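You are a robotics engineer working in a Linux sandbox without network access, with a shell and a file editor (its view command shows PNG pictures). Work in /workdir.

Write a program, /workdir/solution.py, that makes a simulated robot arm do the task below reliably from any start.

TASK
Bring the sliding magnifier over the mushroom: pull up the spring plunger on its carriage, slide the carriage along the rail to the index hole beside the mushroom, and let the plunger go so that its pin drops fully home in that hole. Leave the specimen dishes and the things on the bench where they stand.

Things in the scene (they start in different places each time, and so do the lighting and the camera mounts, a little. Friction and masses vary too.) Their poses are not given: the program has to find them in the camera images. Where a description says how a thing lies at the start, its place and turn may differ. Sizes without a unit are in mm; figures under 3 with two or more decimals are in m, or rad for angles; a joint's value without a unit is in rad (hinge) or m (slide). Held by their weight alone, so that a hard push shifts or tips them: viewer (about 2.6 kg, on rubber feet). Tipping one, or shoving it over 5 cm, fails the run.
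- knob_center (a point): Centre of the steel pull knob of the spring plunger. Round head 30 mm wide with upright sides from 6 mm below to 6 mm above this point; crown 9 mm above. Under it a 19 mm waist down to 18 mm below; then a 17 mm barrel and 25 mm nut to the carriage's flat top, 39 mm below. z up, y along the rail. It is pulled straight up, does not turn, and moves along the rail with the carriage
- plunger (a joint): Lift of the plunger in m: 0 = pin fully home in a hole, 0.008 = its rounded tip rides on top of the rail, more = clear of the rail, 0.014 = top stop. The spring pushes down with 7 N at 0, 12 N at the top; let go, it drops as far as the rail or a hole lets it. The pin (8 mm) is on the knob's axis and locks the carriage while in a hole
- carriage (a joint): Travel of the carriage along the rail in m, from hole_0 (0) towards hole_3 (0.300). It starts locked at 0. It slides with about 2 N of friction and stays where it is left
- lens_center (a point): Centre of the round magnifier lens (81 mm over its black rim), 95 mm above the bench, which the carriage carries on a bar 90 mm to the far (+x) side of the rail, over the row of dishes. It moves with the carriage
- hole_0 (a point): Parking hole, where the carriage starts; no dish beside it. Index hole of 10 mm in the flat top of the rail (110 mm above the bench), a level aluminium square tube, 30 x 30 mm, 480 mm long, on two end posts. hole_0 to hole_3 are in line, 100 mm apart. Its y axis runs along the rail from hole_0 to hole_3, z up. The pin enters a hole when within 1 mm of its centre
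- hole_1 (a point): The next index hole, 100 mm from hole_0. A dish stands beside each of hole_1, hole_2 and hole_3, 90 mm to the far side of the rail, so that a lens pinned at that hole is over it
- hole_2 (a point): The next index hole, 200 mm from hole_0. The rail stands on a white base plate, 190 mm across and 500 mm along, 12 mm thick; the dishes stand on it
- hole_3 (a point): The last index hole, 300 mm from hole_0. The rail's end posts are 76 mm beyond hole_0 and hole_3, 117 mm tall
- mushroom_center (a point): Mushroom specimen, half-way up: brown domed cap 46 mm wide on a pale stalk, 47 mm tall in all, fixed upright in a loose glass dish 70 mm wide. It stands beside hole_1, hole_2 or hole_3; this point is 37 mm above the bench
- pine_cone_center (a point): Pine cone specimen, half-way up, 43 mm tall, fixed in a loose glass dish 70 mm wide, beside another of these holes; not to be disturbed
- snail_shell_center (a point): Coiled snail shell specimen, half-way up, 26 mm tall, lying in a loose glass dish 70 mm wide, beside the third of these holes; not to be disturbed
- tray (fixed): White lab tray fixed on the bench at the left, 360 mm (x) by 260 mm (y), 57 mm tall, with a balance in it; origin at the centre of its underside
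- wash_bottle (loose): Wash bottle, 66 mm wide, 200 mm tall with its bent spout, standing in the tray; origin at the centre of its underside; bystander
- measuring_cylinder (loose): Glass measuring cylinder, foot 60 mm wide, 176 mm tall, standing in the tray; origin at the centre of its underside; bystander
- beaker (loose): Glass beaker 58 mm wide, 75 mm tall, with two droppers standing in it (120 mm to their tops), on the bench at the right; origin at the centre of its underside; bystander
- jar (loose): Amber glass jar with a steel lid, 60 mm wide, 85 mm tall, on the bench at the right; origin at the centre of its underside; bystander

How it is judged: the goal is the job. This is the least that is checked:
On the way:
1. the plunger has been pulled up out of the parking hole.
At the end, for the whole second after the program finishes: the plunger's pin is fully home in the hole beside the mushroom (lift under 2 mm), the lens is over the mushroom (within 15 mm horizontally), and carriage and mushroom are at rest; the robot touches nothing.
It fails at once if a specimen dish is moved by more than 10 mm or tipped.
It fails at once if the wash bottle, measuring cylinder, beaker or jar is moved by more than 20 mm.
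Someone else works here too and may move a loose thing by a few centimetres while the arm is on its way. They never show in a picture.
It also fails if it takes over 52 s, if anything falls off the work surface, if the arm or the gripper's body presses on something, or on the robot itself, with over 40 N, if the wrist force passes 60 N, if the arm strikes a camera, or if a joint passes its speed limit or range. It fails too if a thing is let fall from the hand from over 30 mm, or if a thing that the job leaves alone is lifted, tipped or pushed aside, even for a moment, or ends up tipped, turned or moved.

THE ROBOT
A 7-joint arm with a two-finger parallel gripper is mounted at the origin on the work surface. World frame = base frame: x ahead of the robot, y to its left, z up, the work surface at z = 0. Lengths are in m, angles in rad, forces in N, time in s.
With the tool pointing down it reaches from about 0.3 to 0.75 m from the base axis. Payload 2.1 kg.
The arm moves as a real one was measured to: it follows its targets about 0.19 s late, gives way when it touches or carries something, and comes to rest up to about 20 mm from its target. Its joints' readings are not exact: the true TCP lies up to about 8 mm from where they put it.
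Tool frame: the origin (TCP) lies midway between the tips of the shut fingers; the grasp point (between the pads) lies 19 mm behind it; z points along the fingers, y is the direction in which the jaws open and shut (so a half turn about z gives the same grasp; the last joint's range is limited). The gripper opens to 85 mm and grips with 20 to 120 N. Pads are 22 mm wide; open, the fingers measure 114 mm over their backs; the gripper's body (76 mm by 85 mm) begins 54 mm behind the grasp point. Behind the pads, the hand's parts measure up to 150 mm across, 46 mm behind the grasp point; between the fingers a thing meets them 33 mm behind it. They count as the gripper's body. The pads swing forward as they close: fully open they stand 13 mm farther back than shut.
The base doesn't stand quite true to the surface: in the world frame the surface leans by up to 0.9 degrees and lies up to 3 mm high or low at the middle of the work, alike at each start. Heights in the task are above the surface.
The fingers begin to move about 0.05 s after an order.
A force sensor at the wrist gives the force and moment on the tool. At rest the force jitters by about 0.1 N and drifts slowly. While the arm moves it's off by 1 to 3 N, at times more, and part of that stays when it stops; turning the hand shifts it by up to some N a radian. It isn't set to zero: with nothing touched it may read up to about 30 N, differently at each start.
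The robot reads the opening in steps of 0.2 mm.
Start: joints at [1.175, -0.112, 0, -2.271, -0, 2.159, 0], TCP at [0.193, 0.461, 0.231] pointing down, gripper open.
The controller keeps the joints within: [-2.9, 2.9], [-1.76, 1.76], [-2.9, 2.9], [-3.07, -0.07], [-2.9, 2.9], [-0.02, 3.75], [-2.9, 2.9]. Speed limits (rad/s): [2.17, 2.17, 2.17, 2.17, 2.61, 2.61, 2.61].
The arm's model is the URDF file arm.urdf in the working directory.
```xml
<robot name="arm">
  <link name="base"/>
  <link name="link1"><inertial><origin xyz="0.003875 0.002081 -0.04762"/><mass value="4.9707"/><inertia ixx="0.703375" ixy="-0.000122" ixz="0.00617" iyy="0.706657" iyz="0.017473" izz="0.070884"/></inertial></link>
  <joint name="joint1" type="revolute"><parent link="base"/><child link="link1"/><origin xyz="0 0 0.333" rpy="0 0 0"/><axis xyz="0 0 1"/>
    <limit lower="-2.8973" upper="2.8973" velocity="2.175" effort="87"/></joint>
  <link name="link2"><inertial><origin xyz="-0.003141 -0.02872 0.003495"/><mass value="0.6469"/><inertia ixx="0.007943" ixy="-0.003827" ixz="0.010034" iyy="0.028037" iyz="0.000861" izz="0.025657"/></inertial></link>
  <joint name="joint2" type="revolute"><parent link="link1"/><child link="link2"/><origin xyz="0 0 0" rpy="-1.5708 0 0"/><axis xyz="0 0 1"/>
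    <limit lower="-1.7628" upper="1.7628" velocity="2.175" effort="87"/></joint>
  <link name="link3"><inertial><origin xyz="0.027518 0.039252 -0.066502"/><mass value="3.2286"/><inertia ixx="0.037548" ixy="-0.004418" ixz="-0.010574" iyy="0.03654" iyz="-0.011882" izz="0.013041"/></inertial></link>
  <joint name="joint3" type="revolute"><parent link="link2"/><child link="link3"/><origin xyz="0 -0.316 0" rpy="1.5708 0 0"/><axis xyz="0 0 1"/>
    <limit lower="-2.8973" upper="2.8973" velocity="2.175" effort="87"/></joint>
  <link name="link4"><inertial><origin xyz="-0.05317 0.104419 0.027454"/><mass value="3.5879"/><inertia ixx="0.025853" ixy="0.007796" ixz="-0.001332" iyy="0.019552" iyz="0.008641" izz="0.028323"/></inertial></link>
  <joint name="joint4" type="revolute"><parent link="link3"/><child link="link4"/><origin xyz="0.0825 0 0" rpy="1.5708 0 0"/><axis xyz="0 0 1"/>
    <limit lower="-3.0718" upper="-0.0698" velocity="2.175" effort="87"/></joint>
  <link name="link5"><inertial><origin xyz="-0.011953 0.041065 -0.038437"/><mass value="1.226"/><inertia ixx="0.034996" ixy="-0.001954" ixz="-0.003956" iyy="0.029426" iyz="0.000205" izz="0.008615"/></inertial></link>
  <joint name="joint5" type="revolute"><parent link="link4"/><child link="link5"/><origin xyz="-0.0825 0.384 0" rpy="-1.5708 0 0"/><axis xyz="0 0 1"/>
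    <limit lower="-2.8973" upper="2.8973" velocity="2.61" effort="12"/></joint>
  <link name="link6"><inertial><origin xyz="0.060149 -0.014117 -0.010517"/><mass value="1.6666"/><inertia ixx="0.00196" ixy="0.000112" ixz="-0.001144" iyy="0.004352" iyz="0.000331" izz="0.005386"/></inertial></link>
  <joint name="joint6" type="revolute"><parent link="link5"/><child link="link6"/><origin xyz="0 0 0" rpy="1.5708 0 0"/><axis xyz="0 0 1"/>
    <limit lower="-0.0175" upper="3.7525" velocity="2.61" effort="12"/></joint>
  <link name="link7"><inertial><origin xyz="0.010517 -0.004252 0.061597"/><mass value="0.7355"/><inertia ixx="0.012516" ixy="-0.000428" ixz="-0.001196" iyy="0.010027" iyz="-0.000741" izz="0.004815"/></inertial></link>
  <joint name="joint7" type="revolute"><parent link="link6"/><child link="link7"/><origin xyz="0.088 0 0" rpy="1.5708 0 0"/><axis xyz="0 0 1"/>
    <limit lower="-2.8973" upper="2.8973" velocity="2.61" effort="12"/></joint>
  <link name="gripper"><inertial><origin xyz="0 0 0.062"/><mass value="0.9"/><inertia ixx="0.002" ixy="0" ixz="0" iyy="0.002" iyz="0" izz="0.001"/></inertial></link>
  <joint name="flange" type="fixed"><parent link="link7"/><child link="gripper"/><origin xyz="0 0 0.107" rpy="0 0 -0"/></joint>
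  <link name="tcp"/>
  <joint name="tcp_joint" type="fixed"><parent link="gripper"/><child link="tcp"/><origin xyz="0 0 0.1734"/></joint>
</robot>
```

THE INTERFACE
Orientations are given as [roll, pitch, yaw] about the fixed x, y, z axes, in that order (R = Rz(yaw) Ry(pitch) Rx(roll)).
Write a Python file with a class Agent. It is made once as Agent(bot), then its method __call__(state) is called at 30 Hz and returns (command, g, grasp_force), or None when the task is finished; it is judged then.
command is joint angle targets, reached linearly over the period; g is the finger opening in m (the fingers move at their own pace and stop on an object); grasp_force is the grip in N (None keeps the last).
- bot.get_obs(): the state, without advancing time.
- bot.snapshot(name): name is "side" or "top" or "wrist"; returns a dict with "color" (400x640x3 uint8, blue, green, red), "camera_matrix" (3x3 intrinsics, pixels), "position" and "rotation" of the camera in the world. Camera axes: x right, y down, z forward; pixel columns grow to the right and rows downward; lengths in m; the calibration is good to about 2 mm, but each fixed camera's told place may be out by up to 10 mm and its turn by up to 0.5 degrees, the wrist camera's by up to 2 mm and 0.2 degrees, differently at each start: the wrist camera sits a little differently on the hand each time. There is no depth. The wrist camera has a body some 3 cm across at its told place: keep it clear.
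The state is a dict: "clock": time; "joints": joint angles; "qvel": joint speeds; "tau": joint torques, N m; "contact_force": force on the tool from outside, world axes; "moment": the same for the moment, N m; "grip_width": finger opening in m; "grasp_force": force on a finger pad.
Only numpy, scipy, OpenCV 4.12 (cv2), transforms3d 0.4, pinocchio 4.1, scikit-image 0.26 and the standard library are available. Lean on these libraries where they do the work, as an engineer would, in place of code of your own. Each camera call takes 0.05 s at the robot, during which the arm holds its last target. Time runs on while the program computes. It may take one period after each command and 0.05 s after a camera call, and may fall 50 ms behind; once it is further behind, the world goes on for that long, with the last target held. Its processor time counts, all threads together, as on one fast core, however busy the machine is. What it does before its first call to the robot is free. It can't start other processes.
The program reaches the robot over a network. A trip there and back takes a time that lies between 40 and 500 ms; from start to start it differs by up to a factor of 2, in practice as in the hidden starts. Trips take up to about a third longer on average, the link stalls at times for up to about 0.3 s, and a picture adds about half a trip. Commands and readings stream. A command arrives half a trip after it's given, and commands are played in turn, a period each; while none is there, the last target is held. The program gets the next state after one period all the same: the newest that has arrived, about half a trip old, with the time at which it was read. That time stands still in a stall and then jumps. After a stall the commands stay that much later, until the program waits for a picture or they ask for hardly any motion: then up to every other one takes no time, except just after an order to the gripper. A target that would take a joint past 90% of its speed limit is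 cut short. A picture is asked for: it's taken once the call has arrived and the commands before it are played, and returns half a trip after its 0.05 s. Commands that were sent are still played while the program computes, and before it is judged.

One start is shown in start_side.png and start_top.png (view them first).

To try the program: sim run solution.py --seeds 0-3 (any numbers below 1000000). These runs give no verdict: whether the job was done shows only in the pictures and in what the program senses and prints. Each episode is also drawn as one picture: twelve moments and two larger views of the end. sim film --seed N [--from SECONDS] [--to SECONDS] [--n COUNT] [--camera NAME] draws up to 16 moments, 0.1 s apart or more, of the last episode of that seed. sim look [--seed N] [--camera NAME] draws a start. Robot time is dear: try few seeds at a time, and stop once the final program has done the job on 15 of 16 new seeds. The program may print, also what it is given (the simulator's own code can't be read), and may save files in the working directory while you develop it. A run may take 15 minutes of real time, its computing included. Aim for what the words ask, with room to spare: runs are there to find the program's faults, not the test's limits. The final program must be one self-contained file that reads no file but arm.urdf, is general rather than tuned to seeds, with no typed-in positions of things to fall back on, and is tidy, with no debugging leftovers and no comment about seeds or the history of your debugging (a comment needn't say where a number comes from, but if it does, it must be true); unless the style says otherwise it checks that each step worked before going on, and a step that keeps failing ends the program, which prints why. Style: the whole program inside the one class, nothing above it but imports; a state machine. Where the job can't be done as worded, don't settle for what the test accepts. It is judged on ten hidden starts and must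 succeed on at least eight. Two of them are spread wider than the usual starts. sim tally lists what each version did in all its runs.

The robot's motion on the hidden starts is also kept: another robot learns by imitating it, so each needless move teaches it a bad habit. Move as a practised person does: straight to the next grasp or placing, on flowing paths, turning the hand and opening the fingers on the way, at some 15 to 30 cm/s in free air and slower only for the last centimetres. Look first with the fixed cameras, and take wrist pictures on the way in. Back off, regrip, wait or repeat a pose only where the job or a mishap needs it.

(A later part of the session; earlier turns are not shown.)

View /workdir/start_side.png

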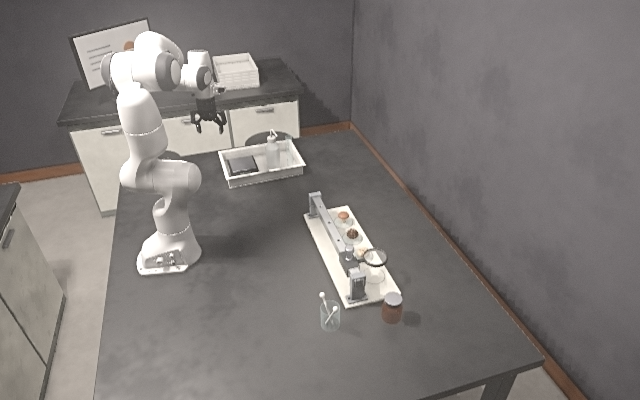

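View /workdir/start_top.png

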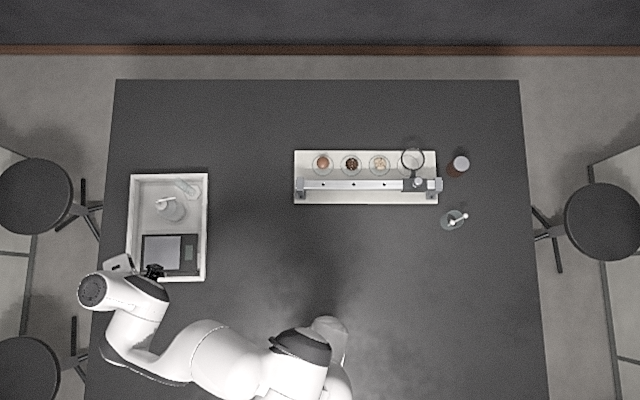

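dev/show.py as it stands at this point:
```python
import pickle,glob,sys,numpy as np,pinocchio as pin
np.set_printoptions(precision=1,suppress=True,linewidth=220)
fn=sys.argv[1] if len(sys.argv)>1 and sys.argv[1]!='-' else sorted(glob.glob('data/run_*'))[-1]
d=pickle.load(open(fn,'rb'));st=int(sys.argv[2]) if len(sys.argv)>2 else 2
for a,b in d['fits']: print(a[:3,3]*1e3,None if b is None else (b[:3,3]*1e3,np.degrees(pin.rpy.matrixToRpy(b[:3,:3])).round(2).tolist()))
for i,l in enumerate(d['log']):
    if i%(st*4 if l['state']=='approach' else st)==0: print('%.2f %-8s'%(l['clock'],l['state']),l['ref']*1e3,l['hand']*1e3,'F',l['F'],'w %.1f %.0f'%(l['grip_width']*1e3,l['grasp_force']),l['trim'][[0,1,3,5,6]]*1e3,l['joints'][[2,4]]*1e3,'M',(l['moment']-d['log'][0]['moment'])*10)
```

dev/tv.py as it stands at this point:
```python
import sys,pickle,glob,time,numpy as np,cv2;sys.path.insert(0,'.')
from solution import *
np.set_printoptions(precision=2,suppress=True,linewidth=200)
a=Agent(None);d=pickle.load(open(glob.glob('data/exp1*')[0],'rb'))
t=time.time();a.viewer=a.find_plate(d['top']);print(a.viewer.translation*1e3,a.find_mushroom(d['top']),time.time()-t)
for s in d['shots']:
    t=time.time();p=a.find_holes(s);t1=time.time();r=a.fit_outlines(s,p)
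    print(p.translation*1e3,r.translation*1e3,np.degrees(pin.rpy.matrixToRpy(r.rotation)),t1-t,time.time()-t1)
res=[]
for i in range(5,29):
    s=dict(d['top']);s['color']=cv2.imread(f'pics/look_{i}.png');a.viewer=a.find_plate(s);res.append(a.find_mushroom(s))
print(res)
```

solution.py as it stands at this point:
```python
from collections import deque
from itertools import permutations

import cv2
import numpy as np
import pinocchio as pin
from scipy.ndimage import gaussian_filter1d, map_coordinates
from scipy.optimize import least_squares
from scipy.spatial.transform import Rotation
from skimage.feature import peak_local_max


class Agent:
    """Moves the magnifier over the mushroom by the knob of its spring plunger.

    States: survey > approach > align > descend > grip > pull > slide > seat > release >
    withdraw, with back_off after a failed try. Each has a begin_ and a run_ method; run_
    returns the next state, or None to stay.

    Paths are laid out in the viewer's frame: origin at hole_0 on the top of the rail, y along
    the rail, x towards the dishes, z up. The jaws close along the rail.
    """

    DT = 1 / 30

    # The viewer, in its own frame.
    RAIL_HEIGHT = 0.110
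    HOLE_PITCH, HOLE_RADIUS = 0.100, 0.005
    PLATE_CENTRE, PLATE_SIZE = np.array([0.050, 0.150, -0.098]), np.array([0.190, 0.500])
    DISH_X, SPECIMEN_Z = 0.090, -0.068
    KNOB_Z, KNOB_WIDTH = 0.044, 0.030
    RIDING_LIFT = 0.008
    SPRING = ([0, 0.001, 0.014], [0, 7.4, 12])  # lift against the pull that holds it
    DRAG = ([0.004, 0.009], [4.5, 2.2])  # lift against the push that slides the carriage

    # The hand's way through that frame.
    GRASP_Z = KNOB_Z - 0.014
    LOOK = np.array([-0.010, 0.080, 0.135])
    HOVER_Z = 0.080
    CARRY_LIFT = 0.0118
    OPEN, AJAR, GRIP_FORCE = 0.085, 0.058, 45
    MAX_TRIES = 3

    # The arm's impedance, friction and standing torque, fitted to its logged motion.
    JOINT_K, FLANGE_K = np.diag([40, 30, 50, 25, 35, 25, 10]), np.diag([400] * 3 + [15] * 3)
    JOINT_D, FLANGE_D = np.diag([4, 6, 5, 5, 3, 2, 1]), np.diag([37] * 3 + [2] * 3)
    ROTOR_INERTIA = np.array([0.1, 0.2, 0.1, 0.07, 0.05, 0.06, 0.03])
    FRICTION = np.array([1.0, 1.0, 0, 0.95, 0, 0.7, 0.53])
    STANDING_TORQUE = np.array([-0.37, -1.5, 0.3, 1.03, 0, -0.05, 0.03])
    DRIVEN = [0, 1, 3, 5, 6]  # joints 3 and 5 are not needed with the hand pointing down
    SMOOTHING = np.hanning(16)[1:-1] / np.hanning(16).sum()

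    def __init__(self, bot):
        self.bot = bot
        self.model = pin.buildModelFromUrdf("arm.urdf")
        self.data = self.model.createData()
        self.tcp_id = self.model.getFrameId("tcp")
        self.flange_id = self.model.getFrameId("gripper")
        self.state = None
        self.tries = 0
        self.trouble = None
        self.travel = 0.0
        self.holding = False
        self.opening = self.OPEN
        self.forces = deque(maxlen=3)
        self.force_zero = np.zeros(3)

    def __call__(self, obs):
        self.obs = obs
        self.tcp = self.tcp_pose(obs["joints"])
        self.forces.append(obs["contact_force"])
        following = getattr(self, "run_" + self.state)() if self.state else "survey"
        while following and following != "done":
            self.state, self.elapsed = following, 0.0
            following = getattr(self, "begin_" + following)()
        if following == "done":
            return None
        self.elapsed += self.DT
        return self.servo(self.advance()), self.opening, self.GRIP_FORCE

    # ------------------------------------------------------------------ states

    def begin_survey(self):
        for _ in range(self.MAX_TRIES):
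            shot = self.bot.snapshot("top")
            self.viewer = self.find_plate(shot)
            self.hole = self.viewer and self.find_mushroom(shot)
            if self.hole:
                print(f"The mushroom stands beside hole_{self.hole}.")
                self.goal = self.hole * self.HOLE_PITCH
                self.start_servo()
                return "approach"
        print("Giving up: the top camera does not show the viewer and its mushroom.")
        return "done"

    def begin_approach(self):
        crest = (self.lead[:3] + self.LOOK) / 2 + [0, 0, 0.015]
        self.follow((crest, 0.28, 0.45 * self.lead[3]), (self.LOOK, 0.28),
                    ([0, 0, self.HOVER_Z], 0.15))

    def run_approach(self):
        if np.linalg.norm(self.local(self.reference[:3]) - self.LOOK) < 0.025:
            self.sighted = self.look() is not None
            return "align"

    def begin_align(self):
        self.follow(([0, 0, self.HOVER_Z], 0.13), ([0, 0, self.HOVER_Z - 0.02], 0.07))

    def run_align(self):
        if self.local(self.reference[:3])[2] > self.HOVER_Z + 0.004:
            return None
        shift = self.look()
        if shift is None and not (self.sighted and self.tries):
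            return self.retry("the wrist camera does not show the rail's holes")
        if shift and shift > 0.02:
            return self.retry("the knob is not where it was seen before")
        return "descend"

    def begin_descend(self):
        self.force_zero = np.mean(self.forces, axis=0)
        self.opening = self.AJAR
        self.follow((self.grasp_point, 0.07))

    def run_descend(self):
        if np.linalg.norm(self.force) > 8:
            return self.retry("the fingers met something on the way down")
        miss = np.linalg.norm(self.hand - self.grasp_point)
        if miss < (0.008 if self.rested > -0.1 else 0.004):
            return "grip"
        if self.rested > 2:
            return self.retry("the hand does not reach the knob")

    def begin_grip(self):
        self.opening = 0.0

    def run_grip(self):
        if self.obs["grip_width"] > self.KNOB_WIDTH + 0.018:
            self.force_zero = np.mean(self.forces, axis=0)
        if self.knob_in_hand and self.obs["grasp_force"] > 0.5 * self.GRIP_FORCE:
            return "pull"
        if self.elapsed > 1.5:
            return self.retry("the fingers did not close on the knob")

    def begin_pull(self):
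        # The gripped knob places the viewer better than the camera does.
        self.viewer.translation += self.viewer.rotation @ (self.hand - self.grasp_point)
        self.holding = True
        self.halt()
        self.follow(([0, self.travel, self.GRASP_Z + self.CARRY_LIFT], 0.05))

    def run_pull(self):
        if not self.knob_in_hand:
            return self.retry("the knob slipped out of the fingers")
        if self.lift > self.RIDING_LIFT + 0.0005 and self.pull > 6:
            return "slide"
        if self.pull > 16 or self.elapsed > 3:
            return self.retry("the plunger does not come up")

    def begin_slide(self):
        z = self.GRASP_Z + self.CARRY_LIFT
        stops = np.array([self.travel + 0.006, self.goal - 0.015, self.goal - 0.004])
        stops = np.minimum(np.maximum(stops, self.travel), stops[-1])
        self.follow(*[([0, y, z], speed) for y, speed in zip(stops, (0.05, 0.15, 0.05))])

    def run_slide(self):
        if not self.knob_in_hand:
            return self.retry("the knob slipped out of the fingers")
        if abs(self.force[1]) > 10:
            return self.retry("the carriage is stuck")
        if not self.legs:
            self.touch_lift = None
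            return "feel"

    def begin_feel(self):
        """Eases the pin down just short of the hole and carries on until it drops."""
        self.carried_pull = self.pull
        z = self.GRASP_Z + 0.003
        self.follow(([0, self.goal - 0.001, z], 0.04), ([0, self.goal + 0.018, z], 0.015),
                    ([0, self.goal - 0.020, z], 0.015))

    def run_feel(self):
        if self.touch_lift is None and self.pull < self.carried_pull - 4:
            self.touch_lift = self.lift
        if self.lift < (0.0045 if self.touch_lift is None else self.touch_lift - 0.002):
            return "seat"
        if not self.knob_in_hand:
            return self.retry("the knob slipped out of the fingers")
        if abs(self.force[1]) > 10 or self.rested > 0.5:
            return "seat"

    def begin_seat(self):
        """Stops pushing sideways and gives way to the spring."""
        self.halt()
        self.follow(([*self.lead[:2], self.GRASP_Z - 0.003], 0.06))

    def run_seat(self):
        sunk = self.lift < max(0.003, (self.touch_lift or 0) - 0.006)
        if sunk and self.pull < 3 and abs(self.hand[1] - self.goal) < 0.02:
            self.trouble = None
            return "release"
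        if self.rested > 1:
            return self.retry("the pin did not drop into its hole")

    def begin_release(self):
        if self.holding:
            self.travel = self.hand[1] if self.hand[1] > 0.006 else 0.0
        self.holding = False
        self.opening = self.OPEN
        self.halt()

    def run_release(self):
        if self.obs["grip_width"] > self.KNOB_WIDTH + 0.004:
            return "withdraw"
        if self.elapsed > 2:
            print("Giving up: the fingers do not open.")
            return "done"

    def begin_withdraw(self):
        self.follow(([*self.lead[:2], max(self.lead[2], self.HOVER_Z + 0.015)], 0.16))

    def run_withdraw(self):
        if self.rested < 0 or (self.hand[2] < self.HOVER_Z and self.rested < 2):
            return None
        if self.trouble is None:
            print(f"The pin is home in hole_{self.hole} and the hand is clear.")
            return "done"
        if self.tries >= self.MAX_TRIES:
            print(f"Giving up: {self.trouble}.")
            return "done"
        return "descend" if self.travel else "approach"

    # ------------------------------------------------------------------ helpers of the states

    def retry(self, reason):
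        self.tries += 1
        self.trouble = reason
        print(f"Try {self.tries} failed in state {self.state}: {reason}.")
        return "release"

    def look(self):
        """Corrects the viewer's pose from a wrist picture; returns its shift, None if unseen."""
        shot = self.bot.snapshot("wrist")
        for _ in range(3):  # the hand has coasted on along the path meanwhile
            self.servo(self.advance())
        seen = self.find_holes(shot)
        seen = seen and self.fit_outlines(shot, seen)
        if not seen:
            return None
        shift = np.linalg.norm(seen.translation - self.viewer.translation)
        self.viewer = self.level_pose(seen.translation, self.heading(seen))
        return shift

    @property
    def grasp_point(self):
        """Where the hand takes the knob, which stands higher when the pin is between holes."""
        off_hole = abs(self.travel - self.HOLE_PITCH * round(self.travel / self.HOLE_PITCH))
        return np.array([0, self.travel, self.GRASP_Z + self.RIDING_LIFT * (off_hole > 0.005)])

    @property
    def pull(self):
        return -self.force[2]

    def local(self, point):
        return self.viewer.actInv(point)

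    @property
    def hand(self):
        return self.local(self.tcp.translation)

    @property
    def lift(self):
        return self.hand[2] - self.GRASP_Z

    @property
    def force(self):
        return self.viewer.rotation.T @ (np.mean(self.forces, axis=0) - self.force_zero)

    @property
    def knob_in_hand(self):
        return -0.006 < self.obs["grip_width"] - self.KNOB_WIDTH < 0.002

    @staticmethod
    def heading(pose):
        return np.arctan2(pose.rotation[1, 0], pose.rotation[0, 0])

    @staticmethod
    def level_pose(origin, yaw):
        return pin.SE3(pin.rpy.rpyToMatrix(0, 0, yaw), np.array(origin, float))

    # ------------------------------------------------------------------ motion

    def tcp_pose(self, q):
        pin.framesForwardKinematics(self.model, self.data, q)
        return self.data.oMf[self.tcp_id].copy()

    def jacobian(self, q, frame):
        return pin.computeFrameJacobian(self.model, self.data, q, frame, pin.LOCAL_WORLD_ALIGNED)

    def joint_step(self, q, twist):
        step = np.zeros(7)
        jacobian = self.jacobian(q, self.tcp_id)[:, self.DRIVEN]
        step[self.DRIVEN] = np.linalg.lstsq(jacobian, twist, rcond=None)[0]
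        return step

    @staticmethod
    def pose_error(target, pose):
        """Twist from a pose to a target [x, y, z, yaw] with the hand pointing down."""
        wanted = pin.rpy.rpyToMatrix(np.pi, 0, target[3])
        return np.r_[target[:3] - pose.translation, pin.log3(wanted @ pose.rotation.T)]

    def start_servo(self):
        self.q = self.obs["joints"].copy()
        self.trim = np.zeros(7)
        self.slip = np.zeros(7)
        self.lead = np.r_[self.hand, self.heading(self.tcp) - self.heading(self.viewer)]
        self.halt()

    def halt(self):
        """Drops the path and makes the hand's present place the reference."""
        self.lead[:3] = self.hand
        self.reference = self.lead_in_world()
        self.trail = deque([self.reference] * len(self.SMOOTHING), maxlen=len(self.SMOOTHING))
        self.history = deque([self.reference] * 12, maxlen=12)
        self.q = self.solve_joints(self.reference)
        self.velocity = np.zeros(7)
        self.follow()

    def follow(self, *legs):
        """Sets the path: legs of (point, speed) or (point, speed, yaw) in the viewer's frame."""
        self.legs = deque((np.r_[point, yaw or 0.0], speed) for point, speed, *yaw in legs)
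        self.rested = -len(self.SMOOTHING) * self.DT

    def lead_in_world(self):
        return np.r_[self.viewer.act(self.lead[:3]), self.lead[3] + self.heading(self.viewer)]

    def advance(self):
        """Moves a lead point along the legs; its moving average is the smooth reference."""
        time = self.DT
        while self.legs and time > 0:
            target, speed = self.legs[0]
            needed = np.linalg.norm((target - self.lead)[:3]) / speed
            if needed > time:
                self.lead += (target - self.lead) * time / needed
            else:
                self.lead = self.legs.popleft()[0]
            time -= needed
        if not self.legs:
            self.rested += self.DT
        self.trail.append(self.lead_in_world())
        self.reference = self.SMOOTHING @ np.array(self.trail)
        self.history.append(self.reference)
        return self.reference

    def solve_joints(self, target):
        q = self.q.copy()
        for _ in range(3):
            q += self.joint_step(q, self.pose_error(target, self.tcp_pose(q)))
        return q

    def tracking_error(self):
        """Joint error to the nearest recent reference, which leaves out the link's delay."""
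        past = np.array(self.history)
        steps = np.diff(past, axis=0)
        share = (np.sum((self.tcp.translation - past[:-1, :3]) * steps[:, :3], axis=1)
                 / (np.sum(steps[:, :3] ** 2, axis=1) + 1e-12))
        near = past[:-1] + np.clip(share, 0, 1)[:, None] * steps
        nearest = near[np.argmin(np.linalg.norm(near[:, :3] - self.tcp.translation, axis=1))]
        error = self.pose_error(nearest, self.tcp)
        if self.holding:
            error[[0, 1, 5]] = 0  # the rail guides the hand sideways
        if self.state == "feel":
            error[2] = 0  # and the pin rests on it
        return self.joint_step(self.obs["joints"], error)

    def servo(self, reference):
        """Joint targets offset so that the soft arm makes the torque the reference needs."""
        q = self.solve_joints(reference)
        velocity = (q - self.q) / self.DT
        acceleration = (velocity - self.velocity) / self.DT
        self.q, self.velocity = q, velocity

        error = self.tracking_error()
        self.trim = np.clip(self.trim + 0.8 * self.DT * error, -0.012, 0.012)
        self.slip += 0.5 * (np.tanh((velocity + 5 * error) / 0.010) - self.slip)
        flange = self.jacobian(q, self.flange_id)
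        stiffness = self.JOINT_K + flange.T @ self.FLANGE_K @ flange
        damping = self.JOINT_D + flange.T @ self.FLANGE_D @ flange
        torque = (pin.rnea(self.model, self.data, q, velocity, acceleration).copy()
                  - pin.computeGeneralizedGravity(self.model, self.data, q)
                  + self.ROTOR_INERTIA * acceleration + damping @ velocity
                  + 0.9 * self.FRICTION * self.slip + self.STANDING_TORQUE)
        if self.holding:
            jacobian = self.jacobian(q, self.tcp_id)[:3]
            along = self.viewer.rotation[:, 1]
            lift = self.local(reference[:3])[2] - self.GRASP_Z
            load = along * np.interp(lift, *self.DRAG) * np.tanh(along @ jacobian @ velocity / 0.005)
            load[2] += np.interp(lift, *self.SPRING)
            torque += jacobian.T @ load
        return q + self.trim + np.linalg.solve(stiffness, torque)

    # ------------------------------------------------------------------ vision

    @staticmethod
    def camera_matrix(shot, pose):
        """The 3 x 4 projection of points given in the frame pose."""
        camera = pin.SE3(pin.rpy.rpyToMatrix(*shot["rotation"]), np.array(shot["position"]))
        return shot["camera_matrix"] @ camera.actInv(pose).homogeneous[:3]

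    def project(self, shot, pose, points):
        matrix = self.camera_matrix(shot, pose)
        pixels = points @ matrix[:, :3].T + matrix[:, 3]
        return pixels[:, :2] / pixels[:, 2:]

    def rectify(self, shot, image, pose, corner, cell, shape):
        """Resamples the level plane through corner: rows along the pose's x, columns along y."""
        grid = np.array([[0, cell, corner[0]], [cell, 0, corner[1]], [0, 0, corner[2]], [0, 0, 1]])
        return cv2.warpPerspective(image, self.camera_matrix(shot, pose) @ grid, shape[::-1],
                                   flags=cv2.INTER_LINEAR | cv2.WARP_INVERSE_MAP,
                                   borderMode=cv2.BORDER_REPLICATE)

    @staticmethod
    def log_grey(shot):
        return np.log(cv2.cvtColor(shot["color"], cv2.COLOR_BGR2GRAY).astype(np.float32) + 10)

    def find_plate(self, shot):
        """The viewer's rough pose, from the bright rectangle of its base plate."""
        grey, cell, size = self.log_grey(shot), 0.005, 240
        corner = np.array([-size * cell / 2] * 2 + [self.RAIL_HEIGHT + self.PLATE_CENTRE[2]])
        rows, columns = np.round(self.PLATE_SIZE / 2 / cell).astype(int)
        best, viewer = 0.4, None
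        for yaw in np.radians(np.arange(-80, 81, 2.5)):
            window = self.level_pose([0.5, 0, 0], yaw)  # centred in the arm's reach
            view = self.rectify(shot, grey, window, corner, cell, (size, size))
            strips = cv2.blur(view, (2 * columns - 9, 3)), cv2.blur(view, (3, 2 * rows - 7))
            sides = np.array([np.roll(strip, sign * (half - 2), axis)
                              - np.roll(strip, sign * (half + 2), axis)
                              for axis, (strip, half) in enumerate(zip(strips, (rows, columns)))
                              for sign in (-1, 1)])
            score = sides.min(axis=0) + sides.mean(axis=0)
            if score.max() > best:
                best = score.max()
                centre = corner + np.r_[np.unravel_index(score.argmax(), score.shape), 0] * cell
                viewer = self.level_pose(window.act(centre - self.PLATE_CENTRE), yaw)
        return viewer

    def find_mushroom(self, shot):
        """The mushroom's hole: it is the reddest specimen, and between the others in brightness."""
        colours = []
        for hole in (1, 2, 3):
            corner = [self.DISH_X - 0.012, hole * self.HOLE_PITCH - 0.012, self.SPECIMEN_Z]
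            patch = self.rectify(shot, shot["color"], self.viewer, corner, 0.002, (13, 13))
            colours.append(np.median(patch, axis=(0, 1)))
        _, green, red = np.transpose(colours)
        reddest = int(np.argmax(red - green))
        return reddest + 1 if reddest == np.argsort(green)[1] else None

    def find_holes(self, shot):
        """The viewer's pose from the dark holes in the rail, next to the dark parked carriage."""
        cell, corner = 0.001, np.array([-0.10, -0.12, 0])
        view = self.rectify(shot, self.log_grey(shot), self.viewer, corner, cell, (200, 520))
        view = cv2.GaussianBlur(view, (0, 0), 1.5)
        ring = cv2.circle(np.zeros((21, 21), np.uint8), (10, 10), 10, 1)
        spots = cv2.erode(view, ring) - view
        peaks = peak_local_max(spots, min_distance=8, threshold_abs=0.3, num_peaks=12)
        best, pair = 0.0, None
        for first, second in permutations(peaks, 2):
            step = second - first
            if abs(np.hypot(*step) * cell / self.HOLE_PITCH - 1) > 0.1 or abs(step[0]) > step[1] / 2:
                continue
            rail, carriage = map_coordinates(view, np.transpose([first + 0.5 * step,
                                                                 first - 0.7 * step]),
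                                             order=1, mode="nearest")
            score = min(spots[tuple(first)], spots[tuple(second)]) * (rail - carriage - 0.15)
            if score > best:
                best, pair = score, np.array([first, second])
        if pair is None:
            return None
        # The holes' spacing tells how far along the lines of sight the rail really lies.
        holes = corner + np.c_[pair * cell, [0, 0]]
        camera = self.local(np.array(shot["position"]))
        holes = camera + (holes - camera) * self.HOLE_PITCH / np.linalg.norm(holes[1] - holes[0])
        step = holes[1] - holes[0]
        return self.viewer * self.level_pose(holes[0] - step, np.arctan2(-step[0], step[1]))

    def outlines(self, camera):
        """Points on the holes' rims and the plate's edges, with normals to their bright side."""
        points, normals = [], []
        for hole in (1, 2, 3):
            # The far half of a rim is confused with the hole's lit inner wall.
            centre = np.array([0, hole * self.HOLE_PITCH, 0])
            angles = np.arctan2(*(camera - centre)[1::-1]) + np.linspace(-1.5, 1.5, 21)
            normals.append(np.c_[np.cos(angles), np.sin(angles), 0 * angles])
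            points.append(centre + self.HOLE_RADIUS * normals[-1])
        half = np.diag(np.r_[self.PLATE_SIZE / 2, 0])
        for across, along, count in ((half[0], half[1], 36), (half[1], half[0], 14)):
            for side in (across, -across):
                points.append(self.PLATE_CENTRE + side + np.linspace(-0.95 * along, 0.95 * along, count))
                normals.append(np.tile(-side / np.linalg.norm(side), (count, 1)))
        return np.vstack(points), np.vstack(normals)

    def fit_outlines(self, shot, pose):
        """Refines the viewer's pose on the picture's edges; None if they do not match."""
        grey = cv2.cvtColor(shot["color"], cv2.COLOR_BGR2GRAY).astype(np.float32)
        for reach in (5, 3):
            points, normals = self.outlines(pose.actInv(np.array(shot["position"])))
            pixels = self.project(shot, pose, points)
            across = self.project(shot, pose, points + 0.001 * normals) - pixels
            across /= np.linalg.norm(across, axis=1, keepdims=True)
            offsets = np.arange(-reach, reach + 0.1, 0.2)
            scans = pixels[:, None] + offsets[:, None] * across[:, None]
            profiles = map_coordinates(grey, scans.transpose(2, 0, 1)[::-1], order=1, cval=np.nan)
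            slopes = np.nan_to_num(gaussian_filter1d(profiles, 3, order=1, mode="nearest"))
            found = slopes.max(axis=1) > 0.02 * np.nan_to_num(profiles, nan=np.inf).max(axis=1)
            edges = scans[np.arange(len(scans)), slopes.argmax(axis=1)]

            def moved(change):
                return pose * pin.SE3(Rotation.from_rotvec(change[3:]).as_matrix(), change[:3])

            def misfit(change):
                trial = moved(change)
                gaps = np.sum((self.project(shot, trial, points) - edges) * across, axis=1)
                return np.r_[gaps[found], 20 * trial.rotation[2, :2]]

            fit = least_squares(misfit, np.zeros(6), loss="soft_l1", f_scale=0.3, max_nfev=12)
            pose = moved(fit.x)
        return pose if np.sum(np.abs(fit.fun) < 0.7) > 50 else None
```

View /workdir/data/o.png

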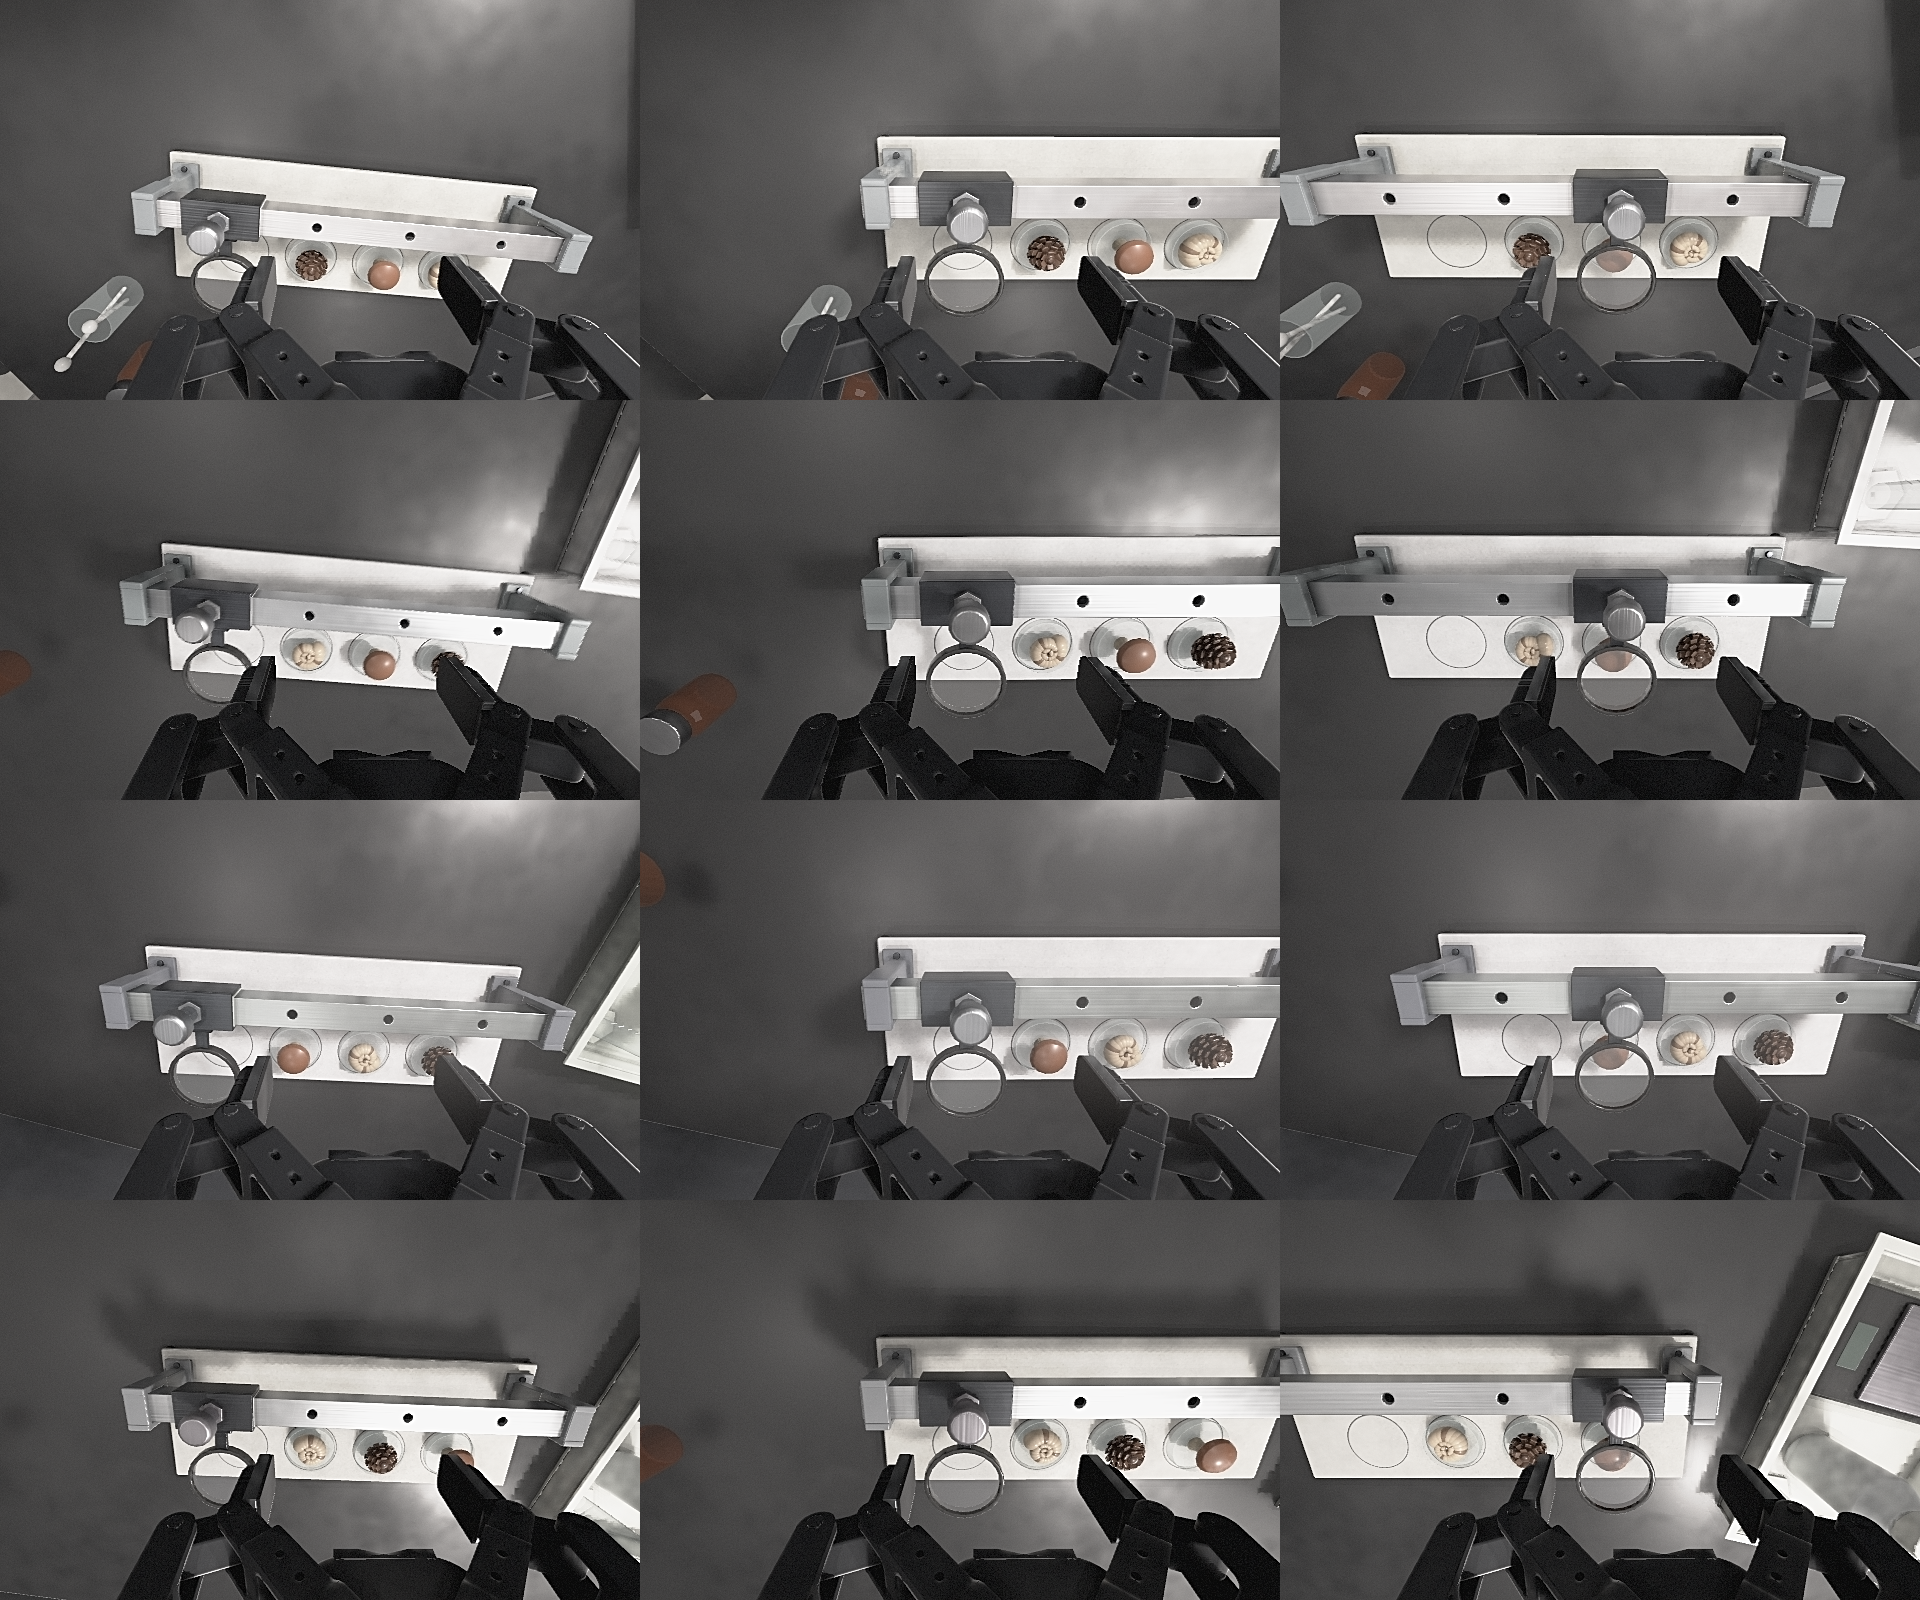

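```bash
cd /workdir; cp solution.py dev/v1.py; python - <<'E'
s=open('solution.py').read()
a=s.index("    def find_plate");b=s.index("    def find_mushroom")
s=s[:a]+'''    def find_plate(self, shot, guess, span, turns):
        """The viewer's rough pose from its bright base plate, within span and turns of guess."""
        grey = np.log(cv2.cvtColor(shot["color"], cv2.COLOR_BGR2GRAY).astype(np.float32) + 10)
        cell, band = 0.005, 2
        half = np.round(self.PLATE_SIZE / 2 / cell).astype(int)
        steps = round(span / cell)
        middle = half + band + steps
        best, viewer = 0.35, None
        for turn in np.radians(turns):
            window = guess * self.level_pose(self.PLATE_CENTRE, turn)
            view = self.rectify(shot, grey, window, np.r_[-middle * cell, 0], cell, 2 * middle + 1)
            contrasts = []
            for outward, box in (([1, 0], (2 * half[1] - 9, 3)), ([0, 1], (3, 2 * half[0] - 5))):
                strips = cv2.blur(view, box)
                for side in (np.array(outward), -np.array(outward)):
                    inside, outside = (
                        cv2.getRectSubPix(strips, (2 * steps + 1,) * 2,
                                          (middle + side * (half + offset))[::-1].astype(float))
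                        for offset in (-band, band))
                    contrasts.append(inside - outside)
            score = np.mean(contrasts, axis=0) + 0.5 * np.min(contrasts, axis=0)
            if score.max() > best:
                best = score.max()
                shift = (np.array(np.unravel_index(score.argmax(), score.shape)) - steps) * cell
                viewer = window * self.level_pose(np.r_[shift, 0] - self.PLATE_CENTRE, 0)
        return viewer

'''+s[b:]
a=s.index("    def find_holes");b=s.index("    def outlines")
s=s[:a]+s[b:]
a=s.index("    @staticmethod\n    def log_grey");b=s.index("    def find_plate")
s=s[:a]+s[b:]
s=s.replace("from itertools import permutations\n","").replace("from skimage.feature import peak_local_max\n","")
s=s.replace("grid, shape[::-1],","grid,\n                                   (int(shape[1]), int(shape[0])),")
s=s.replace("            self.viewer = self.find_plate(shot)\n","            self.viewer = self.find_plate(shot, self.level_pose(self.MID_REACH, 0), 0.35,\n                                          np.arange(-80, 81, 2.5))\n")
s=s.replace("seen = self.find_holes(shot)","seen = self.find_plate(shot, self.viewer, 0.08, np.arange(-15, 16, 1.5))")
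s=s.replace("    MAX_TRIES = 3\n","    MAX_TRIES = 3\n    MID_REACH = np.array([0.45, -0.15, RAIL_HEIGHT])\n")
a=s.index("    def outlines")
s=s[:a]+'''    def plate_outline(self):
        """Points on the plate's edges, and normals towards their bright side."""
        points, normals = [], []
        half = np.diag(np.r_[self.PLATE_SIZE / 2, 0])
        for across, along, count in ((half[0], half[1], 36), (half[1], half[0], 20)):
            for side in (across, -across):
                points.append(self.PLATE_CENTRE + side + 0.95 * np.linspace(-along, along, count))
                normals.append(np.tile(-side / np.linalg.norm(side), (count, 1)))
        return np.vstack(points), np.vstack(normals)

    def hole_outlines(self, camera):
        """The same for the near half of each hole's rim; the far half has a lit wall under it."""
        points, normals = [], []
        for hole in (1, 2, 3):
            centre = np.array([0, hole * self.HOLE_PITCH, 0])
            towards = camera - centre
            angles = np.arctan2(towards[1], towards[0]) + np.linspace(-1.5, 1.5, 15)
            normals.append(np.c_[np.cos(angles), np.sin(angles), np.zeros_like(angles)])
            points.append(centre + self.HOLE_RADIUS * normals[-1])
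        return np.vstack(points), np.vstack(normals)

    def find_edges(self, shot, pose, points, normals, reach):
        """Looks up to reach pixels across an outline for the sharpest step from dark to bright."""
        grey = cv2.cvtColor(shot["color"], cv2.COLOR_BGR2GRAY).astype(np.float32)
        pixels = self.project(shot, pose, points)
        across = self.project(shot, pose, points + 0.001 * normals) - pixels
        across /= np.linalg.norm(across, axis=1, keepdims=True)
        scans = pixels[:, None] + np.linspace(-reach, reach, 10 * reach + 1)[:, None] * across[:, None]
        profiles = map_coordinates(grey, [scans[..., 1], scans[..., 0]], order=1, cval=np.nan)
        slopes = gaussian_filter1d(profiles, 3, order=1, mode="nearest")
        found = slopes.max(axis=1) > 0.02 * profiles.max(axis=1)
        edges = scans[np.arange(len(scans)), slopes.argmax(axis=1)]
        return points[found], across[found], edges[found]

    def fit_outlines(self, shot, pose):
        """Refines the viewer's pose on the plate, then on the holes too; None if they do not fit."""
        for reach, with_holes in ((8, False), (4, False), (3, True)):
            outlines = [self.plate_outline()]
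            if with_holes:
                outlines.append(self.hole_outlines(pose.actInv(np.array(shot["position"]))))
            points, across, edges = self.find_edges(shot, pose, *map(np.vstack, zip(*outlines)), reach)

            def misfit(change):
                trial = pose * pin.exp6(change)
                gaps = np.sum((self.project(shot, trial, points) - edges) * across, axis=1)
                return np.r_[gaps, 30 * trial.rotation[2, :2]]  # the bench is nearly level

            fit = least_squares(misfit, np.zeros(6), loss="soft_l1", f_scale=0.3, max_nfev=15)
            pose = pose * pin.exp6(fit.x)
        return pose if np.sum(np.abs(fit.fun) < 0.7) > 50 else None
'''
s=s.replace("from scipy.spatial.transform import Rotation\n","")
open('solution.py','w').write(s)
E
cat > dev/tv.py <<'E'
import sys,pickle,glob,time,numpy as np,cv2;sys.path.insert(0,'.')
import solution
from solution import *
np.set_printoptions(precision=1,suppress=True,linewidth=200)
a=Agent(None);r=np.random.default_rng(0);last={}
ls=solution.least_squares
def spy(*x,**k): last['f']=ls(*x,**k);return last['f']
solution.least_squares=spy
for fn in sorted(glob.glob('data/run_*'))[-int(sys.argv[1]):]:
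    d=pickle.load(open(fn,'rb'))
    a.viewer=a.find_plate(d['shots'][0],a.level_pose(a.MID_REACH,0),.35,np.arange(-80,81,2.5));print(fn,a.viewer.translation*1e3,a.find_mushroom(d['shots'][0]),d['hole'])
    for s,(pr,T) in zip(d['shots'][1:3],d['fits']):
        T=pin.SE3(T);E=[];n=[];t=time.time()
        for k in range(20):
            g=a.level_pose(T.translation+r.uniform(-1,1,3)*[.045,.045,.008],a.heading(T)+r.uniform(-.12,.12))
            p=a.find_plate(s,g,.08,np.arange(-15,16,1.5));p=p and a.fit_outlines(s,p)
            E.append(T.actInv(p.translation)*1e3 if p else [np.nan]*3);n.append(np.sum(abs(last['f'].fun)<.7))
        E=np.array(E);print('   ',np.nanmedian(E,0),np.nanmax(abs(E),0),'none',np.isnan(E[:,0]).sum(),'inl',min(n),max(n),'t %.3f'%((time.time()-t)/20))
if len(sys.argv)>2:
  d=pickle.load(open(glob.glob('data/exp1*')[0],'rb'));res=[]
  for i in range(5,29):
    s=dict(d['top']);s['color']=cv2.imread(f'pics/look_{i}.png');a.viewer=a.find_plate(s,a.level_pose(a.MID_REACH,0),.35,np.arange(-80,81,2.5));res.append(a.find_mushroom(s))
  print(res)
E
OMP_NUM_THREADS=1 python dev/tv.py 4 1
```

```text
data/run_1799216550_80.pkl [ 382.5 -203.5  110. ] 2 2
    [-0.1  0.9  0.2] [0.7 1.2 0.3] none 0 inl 115 127 t 0.101
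    [0.5 2.6 3.9] [ 8.4 12.9 29.1] none 4 inl 45 112 t 0.105
data/run_1799216551_925.pkl [ 535.2 -115.6  110. ] 2 2
    [ 0.1  0.1 -0.2] [0.2 0.2 0.3] none 0 inl 116 119 t 0.086
    [-0.  -0.1  0.2] [0.2 0.2 1.1] none 0 inl 92 108 t 0.091
data/run_1799216552_209.pkl [ 601.1 -104.4  110. ] 1 1
    [ 0.2  0.1 -0.3] [0.3 0.2 0.4] none 0 inl 118 127 t 0.086
    [ 0.   0.2 -0.1] [2.  3.9 7.9] none 3 inl 46 115 t 0.093
data/run_1799216555_735.pkl [ 473.  -139.7  110. ] 3 3
    [ 0.1  0.2 -0.1] [0.3 0.3 0.2] none 0 inl 121 125 t 0.087
    [0.  0.5 0.5] [0.6 2.7 4.5] none 1 inl 49 114 t 0.091
[2, 1, 2, 3, 1, 2, 2, 3, 2, 1, 2, 3, 1, 1, 2, 2, 1, 3, 3, 1, 2, 3, 2, 3]
```

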